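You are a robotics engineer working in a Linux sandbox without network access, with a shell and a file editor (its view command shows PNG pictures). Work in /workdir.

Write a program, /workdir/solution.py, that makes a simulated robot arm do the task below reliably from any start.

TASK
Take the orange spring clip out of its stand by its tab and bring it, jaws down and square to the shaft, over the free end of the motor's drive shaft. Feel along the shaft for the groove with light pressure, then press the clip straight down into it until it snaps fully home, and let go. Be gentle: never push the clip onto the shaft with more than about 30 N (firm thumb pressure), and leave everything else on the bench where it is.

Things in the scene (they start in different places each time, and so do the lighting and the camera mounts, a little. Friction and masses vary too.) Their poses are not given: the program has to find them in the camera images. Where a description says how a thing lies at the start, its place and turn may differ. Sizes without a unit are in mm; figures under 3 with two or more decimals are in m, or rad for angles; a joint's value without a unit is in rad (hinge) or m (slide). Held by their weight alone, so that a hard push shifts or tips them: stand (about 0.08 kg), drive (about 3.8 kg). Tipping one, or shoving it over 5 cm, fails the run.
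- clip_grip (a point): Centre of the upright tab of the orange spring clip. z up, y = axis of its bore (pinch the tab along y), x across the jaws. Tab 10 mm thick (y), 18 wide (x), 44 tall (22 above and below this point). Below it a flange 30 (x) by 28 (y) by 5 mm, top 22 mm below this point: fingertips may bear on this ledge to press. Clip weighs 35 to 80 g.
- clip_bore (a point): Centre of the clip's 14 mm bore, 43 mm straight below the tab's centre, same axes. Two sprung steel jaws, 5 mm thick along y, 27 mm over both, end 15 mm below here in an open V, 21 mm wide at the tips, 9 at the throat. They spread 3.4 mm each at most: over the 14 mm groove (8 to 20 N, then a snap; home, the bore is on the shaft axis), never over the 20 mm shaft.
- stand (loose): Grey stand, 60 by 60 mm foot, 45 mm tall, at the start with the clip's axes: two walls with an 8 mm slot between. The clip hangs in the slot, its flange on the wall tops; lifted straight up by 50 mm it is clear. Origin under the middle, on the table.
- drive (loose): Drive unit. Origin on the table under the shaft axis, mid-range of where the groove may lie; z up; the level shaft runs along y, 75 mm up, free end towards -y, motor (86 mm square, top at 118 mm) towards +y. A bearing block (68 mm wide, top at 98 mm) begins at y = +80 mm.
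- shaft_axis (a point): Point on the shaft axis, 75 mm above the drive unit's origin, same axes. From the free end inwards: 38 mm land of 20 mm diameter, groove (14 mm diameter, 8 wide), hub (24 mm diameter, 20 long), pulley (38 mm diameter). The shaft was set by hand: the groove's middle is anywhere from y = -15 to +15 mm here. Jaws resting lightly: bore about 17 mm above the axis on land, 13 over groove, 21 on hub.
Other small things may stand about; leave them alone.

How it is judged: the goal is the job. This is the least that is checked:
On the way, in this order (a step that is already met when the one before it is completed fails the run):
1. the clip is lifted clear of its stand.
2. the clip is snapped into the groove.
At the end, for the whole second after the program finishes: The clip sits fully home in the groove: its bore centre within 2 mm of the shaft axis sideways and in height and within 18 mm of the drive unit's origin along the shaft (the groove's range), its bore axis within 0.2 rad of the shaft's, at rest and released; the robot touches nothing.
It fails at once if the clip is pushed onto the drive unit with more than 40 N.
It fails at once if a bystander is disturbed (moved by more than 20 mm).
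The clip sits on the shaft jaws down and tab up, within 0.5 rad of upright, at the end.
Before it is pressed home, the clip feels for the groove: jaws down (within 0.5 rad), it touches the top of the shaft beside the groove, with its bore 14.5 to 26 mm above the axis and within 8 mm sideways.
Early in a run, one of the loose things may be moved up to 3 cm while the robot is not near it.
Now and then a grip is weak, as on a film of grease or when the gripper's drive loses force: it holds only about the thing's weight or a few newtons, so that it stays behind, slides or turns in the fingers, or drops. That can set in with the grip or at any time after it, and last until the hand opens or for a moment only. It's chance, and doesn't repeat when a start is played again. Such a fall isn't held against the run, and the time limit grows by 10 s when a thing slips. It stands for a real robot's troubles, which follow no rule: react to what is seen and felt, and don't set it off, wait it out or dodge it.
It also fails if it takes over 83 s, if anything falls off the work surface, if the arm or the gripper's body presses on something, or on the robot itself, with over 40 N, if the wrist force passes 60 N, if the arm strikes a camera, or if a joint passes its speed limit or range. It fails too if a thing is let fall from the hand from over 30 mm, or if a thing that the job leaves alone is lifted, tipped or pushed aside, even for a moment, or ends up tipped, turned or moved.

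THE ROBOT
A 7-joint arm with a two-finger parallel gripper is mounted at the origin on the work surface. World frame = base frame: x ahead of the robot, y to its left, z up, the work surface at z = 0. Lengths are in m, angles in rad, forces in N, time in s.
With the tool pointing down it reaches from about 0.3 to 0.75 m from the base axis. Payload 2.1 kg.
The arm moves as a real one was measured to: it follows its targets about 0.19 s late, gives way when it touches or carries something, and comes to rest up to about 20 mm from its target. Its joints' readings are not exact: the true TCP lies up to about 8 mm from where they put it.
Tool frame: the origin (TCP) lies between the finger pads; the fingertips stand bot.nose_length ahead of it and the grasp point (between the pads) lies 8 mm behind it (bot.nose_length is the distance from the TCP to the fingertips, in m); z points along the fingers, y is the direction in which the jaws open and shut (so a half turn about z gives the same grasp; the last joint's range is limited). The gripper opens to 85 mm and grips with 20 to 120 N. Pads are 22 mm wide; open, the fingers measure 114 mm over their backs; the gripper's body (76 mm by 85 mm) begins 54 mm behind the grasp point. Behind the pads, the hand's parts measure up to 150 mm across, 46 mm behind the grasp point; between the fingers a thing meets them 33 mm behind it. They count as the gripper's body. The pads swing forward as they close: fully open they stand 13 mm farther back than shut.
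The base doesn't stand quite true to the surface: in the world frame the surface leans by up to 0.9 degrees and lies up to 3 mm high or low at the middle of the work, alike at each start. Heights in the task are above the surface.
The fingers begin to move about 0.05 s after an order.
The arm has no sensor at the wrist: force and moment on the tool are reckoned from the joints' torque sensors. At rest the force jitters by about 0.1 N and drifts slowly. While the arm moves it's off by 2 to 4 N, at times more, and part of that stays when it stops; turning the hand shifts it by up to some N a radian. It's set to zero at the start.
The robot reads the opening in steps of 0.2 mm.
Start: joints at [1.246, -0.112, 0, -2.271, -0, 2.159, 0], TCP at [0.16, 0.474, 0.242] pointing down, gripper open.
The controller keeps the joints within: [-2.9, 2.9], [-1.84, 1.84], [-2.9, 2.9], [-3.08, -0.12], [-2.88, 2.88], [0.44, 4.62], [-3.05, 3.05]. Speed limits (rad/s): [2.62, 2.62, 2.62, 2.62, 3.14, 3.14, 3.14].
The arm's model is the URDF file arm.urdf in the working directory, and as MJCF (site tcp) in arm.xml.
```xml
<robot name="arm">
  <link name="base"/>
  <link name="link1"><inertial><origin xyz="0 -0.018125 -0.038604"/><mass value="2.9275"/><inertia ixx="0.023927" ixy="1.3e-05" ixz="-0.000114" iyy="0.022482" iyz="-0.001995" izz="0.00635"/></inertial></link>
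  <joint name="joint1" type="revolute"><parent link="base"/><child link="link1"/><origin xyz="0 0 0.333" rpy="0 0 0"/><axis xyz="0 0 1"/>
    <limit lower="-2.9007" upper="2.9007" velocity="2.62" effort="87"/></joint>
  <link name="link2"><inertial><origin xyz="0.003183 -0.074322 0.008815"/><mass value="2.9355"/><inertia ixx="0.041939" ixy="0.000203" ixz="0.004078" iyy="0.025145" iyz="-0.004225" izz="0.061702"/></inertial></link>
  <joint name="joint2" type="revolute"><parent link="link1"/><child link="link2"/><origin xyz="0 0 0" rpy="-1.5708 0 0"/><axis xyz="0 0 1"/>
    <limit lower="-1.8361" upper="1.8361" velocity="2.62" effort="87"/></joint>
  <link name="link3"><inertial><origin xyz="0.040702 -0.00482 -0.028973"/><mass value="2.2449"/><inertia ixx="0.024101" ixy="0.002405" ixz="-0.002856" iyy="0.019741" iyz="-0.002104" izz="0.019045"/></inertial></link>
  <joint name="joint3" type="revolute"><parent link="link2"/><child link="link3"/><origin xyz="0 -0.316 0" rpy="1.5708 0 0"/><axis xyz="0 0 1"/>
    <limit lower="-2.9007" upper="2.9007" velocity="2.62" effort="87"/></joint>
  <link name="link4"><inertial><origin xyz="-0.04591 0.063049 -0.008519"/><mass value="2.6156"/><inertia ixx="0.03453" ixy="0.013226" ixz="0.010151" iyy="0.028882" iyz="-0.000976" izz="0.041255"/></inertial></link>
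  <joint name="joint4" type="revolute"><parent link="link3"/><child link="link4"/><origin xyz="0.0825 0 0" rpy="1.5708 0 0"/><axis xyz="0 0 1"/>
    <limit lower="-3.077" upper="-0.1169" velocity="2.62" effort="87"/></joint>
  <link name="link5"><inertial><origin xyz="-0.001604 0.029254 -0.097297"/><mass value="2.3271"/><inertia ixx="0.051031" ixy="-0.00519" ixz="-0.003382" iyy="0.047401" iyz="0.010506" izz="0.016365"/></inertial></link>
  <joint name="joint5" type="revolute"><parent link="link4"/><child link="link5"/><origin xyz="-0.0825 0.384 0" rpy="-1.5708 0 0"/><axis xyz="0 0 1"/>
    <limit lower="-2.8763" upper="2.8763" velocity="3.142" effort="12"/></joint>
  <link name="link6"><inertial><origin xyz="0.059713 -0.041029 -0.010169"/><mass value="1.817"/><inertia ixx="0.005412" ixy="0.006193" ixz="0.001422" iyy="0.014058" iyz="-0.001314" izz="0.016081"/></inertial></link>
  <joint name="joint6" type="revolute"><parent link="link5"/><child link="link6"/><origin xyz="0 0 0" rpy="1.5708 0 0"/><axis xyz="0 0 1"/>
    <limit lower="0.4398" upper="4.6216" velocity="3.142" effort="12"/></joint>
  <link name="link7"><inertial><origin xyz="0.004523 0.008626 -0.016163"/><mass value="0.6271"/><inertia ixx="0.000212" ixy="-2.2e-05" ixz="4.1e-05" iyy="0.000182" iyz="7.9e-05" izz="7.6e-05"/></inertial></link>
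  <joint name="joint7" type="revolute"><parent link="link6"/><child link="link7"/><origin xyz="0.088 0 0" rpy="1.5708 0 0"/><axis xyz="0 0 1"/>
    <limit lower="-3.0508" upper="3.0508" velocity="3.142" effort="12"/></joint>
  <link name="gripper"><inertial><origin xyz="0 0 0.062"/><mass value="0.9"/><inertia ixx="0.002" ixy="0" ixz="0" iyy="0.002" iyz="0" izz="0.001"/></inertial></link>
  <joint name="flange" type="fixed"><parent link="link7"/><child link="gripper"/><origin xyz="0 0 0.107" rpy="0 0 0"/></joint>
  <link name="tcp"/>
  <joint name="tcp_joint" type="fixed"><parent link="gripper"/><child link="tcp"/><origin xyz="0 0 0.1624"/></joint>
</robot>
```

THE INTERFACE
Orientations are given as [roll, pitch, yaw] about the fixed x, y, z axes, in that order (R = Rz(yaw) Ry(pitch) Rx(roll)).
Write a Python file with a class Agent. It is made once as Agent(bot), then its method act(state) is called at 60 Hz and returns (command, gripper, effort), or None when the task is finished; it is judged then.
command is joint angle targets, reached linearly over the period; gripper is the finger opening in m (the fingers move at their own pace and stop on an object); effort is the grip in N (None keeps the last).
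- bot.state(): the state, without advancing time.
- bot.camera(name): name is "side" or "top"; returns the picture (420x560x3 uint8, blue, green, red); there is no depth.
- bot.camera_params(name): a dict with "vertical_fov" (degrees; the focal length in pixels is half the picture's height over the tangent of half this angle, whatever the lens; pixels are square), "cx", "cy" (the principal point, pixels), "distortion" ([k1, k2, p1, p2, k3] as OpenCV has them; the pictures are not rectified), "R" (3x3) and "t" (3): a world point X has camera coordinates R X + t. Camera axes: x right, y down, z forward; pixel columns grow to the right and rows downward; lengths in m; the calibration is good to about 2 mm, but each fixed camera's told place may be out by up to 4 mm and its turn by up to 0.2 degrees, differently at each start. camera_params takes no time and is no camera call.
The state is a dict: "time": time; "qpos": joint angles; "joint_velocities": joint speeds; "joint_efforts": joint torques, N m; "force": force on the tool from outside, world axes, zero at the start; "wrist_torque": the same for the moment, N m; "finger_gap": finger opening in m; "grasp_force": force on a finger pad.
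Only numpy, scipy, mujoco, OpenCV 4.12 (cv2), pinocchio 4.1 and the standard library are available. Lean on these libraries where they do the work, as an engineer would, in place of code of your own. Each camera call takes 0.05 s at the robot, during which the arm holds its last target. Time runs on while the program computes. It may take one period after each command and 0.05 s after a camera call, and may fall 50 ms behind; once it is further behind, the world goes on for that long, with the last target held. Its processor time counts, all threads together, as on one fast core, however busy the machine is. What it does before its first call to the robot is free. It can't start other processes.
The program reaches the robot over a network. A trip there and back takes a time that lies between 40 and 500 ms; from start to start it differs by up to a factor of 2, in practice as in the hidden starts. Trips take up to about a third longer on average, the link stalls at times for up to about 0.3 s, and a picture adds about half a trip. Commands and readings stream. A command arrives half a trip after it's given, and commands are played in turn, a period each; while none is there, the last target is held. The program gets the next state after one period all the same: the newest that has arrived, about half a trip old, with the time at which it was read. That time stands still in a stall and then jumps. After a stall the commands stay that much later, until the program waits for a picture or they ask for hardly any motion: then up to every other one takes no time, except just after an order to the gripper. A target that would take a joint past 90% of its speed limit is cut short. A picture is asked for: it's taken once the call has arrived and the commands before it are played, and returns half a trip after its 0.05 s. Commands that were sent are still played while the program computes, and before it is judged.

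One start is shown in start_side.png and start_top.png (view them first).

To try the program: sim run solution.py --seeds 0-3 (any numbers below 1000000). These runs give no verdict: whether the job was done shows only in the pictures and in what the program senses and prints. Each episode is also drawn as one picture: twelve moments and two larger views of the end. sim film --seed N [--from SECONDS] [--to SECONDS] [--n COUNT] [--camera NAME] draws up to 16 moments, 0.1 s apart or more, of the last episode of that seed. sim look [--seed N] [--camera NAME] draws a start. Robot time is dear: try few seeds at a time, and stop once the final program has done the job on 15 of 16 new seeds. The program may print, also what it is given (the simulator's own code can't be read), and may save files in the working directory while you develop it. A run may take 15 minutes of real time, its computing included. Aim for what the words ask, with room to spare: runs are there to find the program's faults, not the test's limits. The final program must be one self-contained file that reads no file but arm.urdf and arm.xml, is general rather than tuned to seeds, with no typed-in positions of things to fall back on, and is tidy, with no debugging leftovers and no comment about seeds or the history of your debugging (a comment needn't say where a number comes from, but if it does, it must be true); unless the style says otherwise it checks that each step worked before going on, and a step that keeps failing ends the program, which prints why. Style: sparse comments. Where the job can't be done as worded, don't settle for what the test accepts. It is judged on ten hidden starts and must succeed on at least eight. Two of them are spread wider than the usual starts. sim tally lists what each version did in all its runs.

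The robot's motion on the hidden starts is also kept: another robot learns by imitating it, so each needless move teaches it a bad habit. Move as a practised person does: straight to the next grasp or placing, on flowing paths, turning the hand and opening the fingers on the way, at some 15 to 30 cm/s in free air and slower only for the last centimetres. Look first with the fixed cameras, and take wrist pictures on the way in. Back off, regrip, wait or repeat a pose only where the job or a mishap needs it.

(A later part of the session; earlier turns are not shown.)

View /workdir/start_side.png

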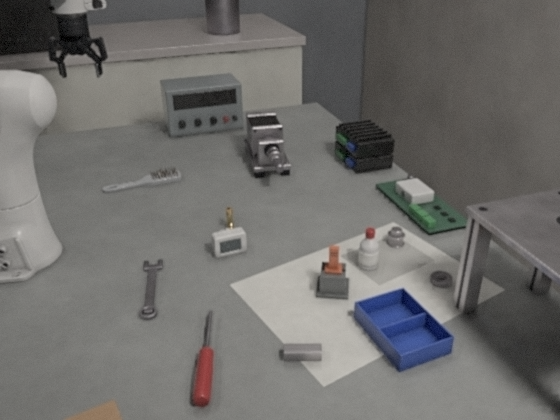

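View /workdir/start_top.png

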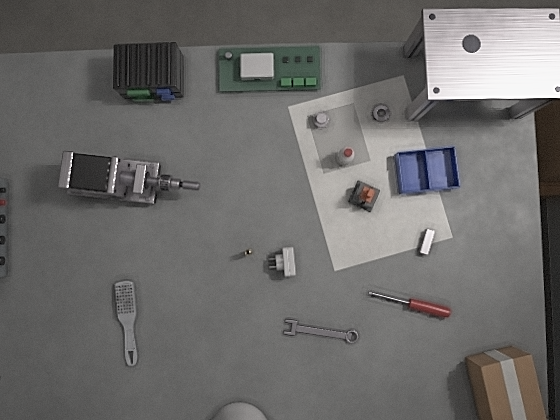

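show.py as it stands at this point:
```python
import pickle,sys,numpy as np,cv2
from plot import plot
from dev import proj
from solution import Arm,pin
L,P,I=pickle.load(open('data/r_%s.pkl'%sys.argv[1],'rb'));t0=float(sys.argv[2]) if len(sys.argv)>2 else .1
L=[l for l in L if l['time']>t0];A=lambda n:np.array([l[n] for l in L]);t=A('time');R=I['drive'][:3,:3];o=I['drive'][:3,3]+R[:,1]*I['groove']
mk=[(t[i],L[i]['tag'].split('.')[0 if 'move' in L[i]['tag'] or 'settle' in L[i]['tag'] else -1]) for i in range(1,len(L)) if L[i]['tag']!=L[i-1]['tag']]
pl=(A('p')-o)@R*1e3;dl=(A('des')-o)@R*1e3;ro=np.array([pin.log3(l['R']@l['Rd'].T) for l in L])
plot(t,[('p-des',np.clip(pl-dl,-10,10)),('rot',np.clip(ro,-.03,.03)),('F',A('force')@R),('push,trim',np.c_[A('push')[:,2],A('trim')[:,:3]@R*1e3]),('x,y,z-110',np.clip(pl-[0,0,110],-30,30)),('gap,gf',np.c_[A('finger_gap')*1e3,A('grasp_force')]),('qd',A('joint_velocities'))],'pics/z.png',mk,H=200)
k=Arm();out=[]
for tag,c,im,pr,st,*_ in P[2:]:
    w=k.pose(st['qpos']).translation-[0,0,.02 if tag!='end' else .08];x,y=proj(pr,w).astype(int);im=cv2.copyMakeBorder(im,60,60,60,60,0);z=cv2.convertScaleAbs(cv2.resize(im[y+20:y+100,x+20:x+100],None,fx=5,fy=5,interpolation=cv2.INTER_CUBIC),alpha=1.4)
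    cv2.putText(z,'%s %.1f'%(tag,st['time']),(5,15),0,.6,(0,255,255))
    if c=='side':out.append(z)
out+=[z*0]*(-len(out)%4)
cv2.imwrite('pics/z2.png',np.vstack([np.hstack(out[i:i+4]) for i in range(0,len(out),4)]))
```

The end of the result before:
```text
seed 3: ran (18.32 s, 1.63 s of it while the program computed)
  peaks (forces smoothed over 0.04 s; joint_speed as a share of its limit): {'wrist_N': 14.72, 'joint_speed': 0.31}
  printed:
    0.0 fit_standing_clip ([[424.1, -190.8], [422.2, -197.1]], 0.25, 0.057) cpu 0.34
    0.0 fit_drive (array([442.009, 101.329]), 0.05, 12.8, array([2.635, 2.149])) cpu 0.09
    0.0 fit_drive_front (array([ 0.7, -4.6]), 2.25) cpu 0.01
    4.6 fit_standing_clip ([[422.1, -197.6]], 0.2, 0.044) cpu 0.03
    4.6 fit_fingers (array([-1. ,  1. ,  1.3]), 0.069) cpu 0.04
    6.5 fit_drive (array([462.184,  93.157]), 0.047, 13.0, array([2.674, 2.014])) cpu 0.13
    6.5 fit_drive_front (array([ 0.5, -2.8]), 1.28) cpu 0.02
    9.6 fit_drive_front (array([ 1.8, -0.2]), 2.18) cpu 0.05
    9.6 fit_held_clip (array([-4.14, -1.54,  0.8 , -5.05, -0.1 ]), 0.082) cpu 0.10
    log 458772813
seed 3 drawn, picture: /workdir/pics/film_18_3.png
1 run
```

```bash
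cd /workdir; python show.py 458772813
```

View /workdir/pics/z.png

View /workdir/pics/z2.png

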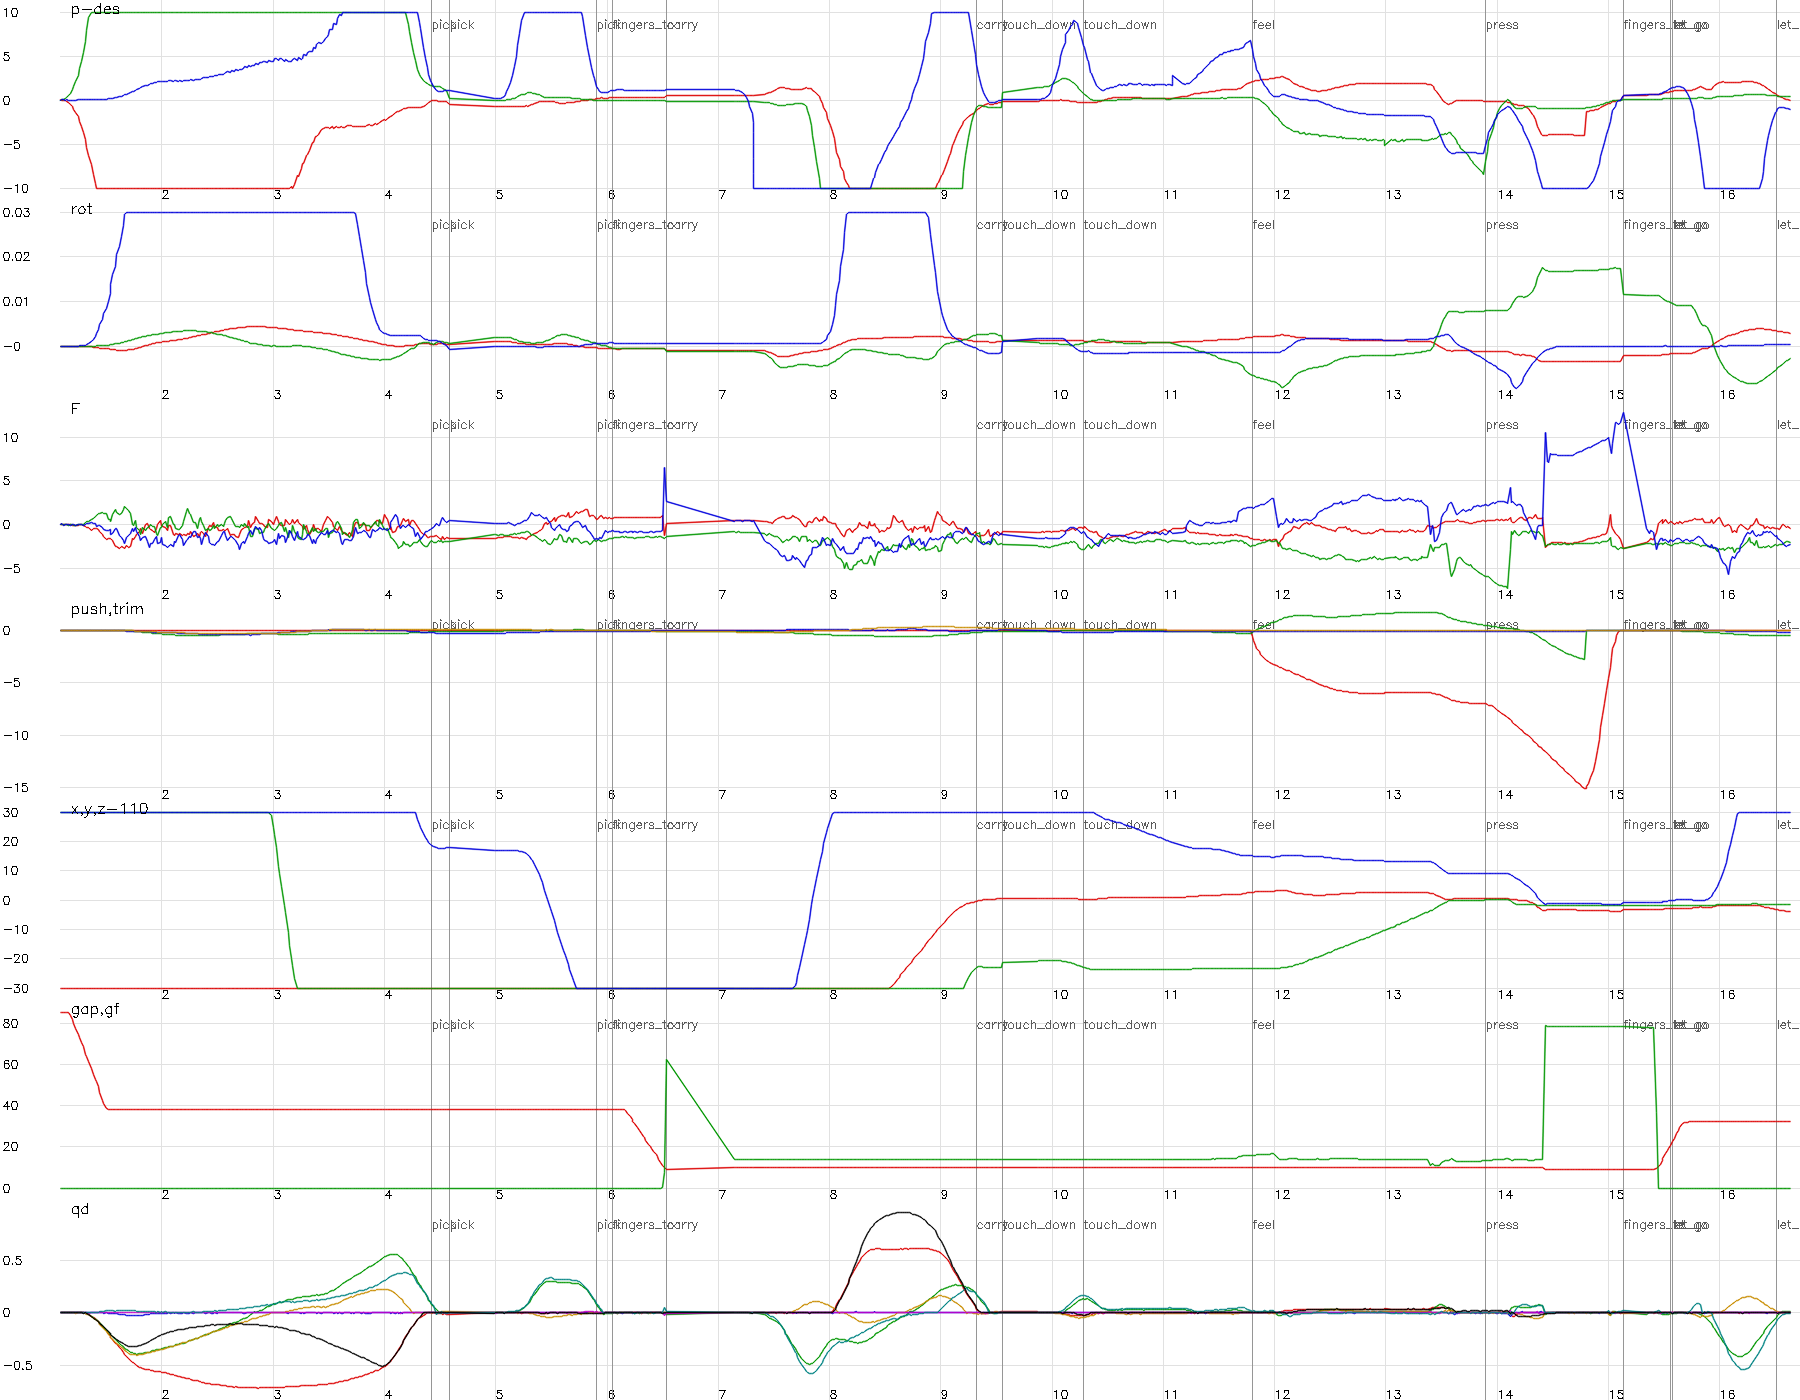

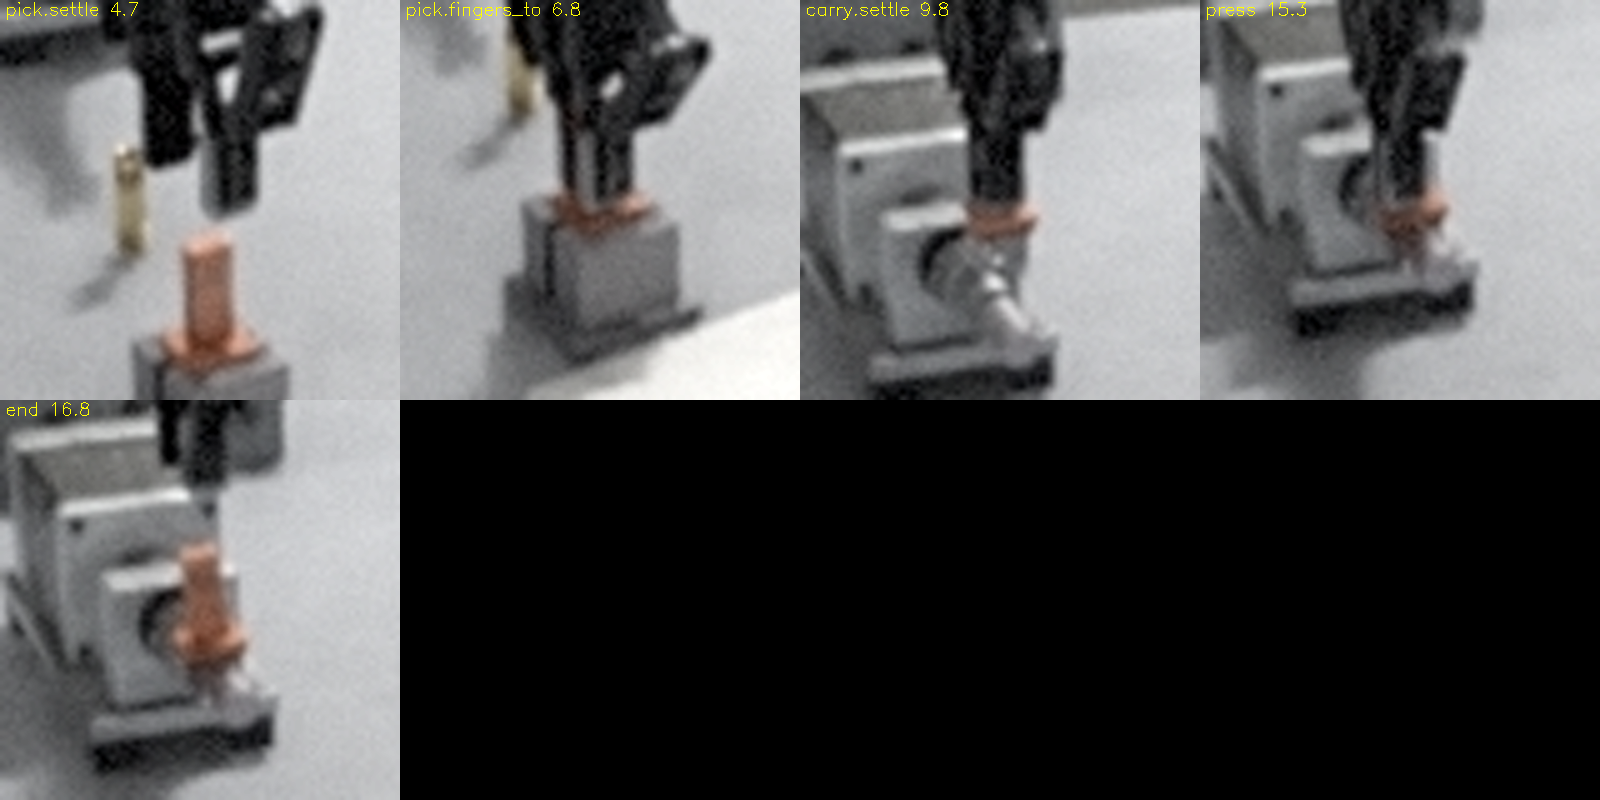

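```bash
cd /workdir; sim run devrun.py --seeds 4-9
```

```text
seed 4: ran (19.21 s, 1.03 s of it while the program computed)
  peaks (forces smoothed over 0.04 s; joint_speed as a share of its limit): {'wrist_N': 15.15, 'joint_speed': 0.46}
  printed:
    0.0 fit_standing_clip ([[509.4, -223.5], [507.4, -226.2]], 0.42, 0.063) cpu 0.22
    0.0 fit_drive (array([637.352, 114.981]), -0.251, -2.0, array([2.541, 2.318])) cpu 0.09
    0.0 fit_drive_front (array([ 0.5, -0.3]), 2.25) cpu 0.02
    4.4 fit_standing_clip ([[507.1, -226.6]], 0.4, 0.031) cpu 0.02
    4.4 fit_fingers (array([-2.9,  2.4,  2.4]), 0.127) cpu 0.05
    6.6 fit_drive (array([655.113, 106.2  ]), -0.256, -2.2, array([2.518, 2.087])) cpu 0.09
    6.6 fit_drive_front (array([ 3.5, -7.7]), 0.75) cpu 0.01
    9.8 fit_drive_front (array([ 0.4, -0.3]), 1.99) cpu 0.03
    9.8 fit_held_clip (array([-4.3 , -1.42,  1.55, -4.7 , -0.04]), 0.121) cpu 0.20
    log 607799961
seed 5: ran (18.68 s, 0.88 s of it while the program computed)
  peaks (forces smoothed over 0.04 s; joint_speed as a share of its limit): {'wrist_N': 16.6, 'joint_speed': 0.27}
  printed:
    0.0 fit_standing_clip ([[542.6, -296.5], [543.4, -295.4]], -0.54, 0.109) cpu 0.30
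    0.0 fit_drive (array([627.765,  69.681]), -0.123, 13.3, array([2.7  , 1.884])) cpu 0.11
    0.0 fit_drive_front (array([-0.4,  1. ]), 2.35) cpu 0.02
    4.7 fit_standing_clip ([[543.4, -295.6]], -0.55, 0.092) cpu 0.03
    4.7 fit_fingers (array([-3.2,  3.2,  2.6]), 0.125) cpu 0.04
    6.6 fit_drive (array([601.578,  81.431]), -0.124, 13.4, array([2.73 , 1.797])) cpu 0.14
    6.6 fit_drive_front (array([ 0.4, -0.3]), 1.09) cpu 0.02
    9.9 fit_drive_front (array([-0.3, -1.5]), 2.48) cpu 0.03
    9.9 fit_held_clip (array([-2.81,  3.68, -0.43, -9.01, -0.02]), 0.066) cpu 0.07
    log 811979907
seed 6: ran (19.37 s, 1.14 s of it while the program computed)
  peaks (forces smoothed over 0.04 s; joint_speed as a share of its limit): {'wrist_N': 18.76, 'joint_speed': 0.32}
  printed:
    0.0 fit_standing_clip ([[561.2, -211.1], [562.1, -207.5]], 0.25, 0.065) cpu 0.17
    0.0 fit_drive (array([431.992,  78.662]), -0.075, -13.5, array([2.227, 2.283])) cpu 0.09
    0.0 fit_drive_front (array([ 3.7, -2.1]), 2.6) cpu 0.01
    4.8 fit_standing_clip ([[562.1, -207.6]], 0.23, 0.058) cpu 0.03
    4.8 fit_fingers (array([-1.2,  2.4,  3.3]), 0.17) cpu 0.06
    6.9 fit_drive (array([455.215,  76.405]), -0.077, -14.1, array([2.362, 2.19 ])) cpu 0.09
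    6.9 fit_drive_front (array([ 2.4, -0.9]), 2.56) cpu 0.01
    9.8 fit_drive_front (array([-1.2,  0.3]), 2.28) cpu 0.04
    9.8 fit_held_clip (array([-1.82,  2.87,  0.67, -7.78, -0.01]), 0.113) cpu 0.07
    log 484547710
seed 7: ran (23.52 s, 1.13 s of it while the program computed)
  peaks (forces smoothed over 0.04 s; joint_speed as a share of its limit): {'wrist_N': 17.71, 'joint_speed': 0.42}
  printed:
    0.0 fit_standing_clip ([[517.6, -178.1], [515.2, -176.6]], 0.38, 0.061) cpu 0.18
    0.0 fit_drive (array([505.049, 178.491]), -0.158, 7.8, array([2.434, 2.26 ])) cpu 0.10
    0.0 fit_drive_front (array([-0.2, -1.2]), 2.21) cpu 0.02
    4.5 fit_standing_clip ([[515.1, -176.9]], 0.5, 0.029) cpu 0.03
    4.5 fit_fingers (array([-5. ,  3. ,  2.1]), 0.08) cpu 0.04
    6.6 fit_drive (array([491.539, 171.006]), -0.158, 7.5, array([2.45 , 2.169])) cpu 0.07
    6.6 fit_drive_front (array([ 0.3, -0.4]), 2.06) cpu 0.01
    Trying again: the clip slid out of the fingers
    9.0 fit_standing_clip ([[514.9, -176.8]], 0.58, 0.025) cpu 0.04
    9.0 fit_fingers (array([-1. ,  0.1, -0.5]), 0.07) cpu 0.05
    13.8 fit_drive_front (array([-0.4, -0.8]), 2.27) cpu 0.08
    13.8 fit_held_clip (array([-0.4 ,  2.18,  0.74, -8.17, -0.04]), 0.063) cpu 0.13
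    log 94933103
seed 8: ran (18.52 s, 0.72 s of it while the program computed)
  peaks (forces smoothed over 0.04 s; joint_speed as a share of its limit): {'wrist_N': 17.11, 'joint_speed': 0.26}
  printed:
    0.0 fit_standing_clip ([[522.7, -163.8], [520.7, -171.0]], -0.43, 0.066) cpu 0.24
    0.0 fit_drive (array([642.359, 150.982]), 0.174, -10.9, array([2.559, 2.446])) cpu 0.11
    0.0 fit_drive_front (array([ 0.9, -3.6]), 2.17) cpu 0.02
    4.3 fit_standing_clip ([[520.3, -172.1]], -0.54, 0.034) cpu 0.03
    4.3 fit_fingers (array([-2.3,  1.6,  1.4]), 0.314) cpu 0.05
    6.3 fit_drive (array([657.901, 154.154]), 0.176, -11.0, array([2.39 , 1.988])) cpu 0.20
    6.3 fit_drive_front (array([-2.4, 11.8]), 0.56) cpu 0.02
    9.4 fit_drive_front (array([ 0.3, -0.7]), 2.07) cpu 0.04
    9.4 fit_held_clip (array([-6.94,  2.93,  2.91, -8.98, -0.08]), 0.086) cpu 0.11
    log 937095726
seed 9: ran (18.21 s, 0.68 s of it while the program computed)
  peaks (forces smoothed over 0.04 s; joint_speed as a share of its limit): {'wrist_N': 11.33, 'joint_speed': 0.46}
  printed:
    0.0 fit_standing_clip ([[552.8, -127.9], [542.7, -130.6]], -0.51, 0.132) cpu 0.19
    0.0 fit_drive (array([526.769,   2.665]), 0.171, -7.6, array([2.799, 2.076])) cpu 0.07
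    0.0 fit_drive_front (array([-1.3, -2.1]), 2.06) cpu 0.01
    4.1 fit_standing_clip ([[542.1, -131.1]], -0.66, 0.092) cpu 0.04
    4.1 fit_fingers (array([-6.3,  3.3,  2.1]), 0.54) cpu 0.06
    6.0 fit_drive (array([558.177,  13.23 ]), 0.243, -13.6, array([2.274, 1.279])) cpu 0.10
    6.0 fit_drive_front (array([-6.2, -1.5]), 1.82) cpu 0.02
    8.3 fit_drive_front (array([-0. , -1.6]), 1.73) cpu 0.03
    8.3 fit_held_clip (array([-3.78,  4.61,  2.74, -9.35, -0.05]), 0.158) cpu 0.06
    log 877529481
seed 4 drawn, picture: /workdir/pics/film_24_4.png
seed 5 drawn, picture: /workdir/pics/film_24_5.png
seed 6 drawn, picture: /workdir/pics/film_24_6.png
seed 7 drawn, picture: /workdir/pics/film_24_7.png
seed 8 drawn, picture: /workdir/pics/film_24_8.png
seed 9 drawn, picture: /workdir/pics/film_24_9.png
6 run
```

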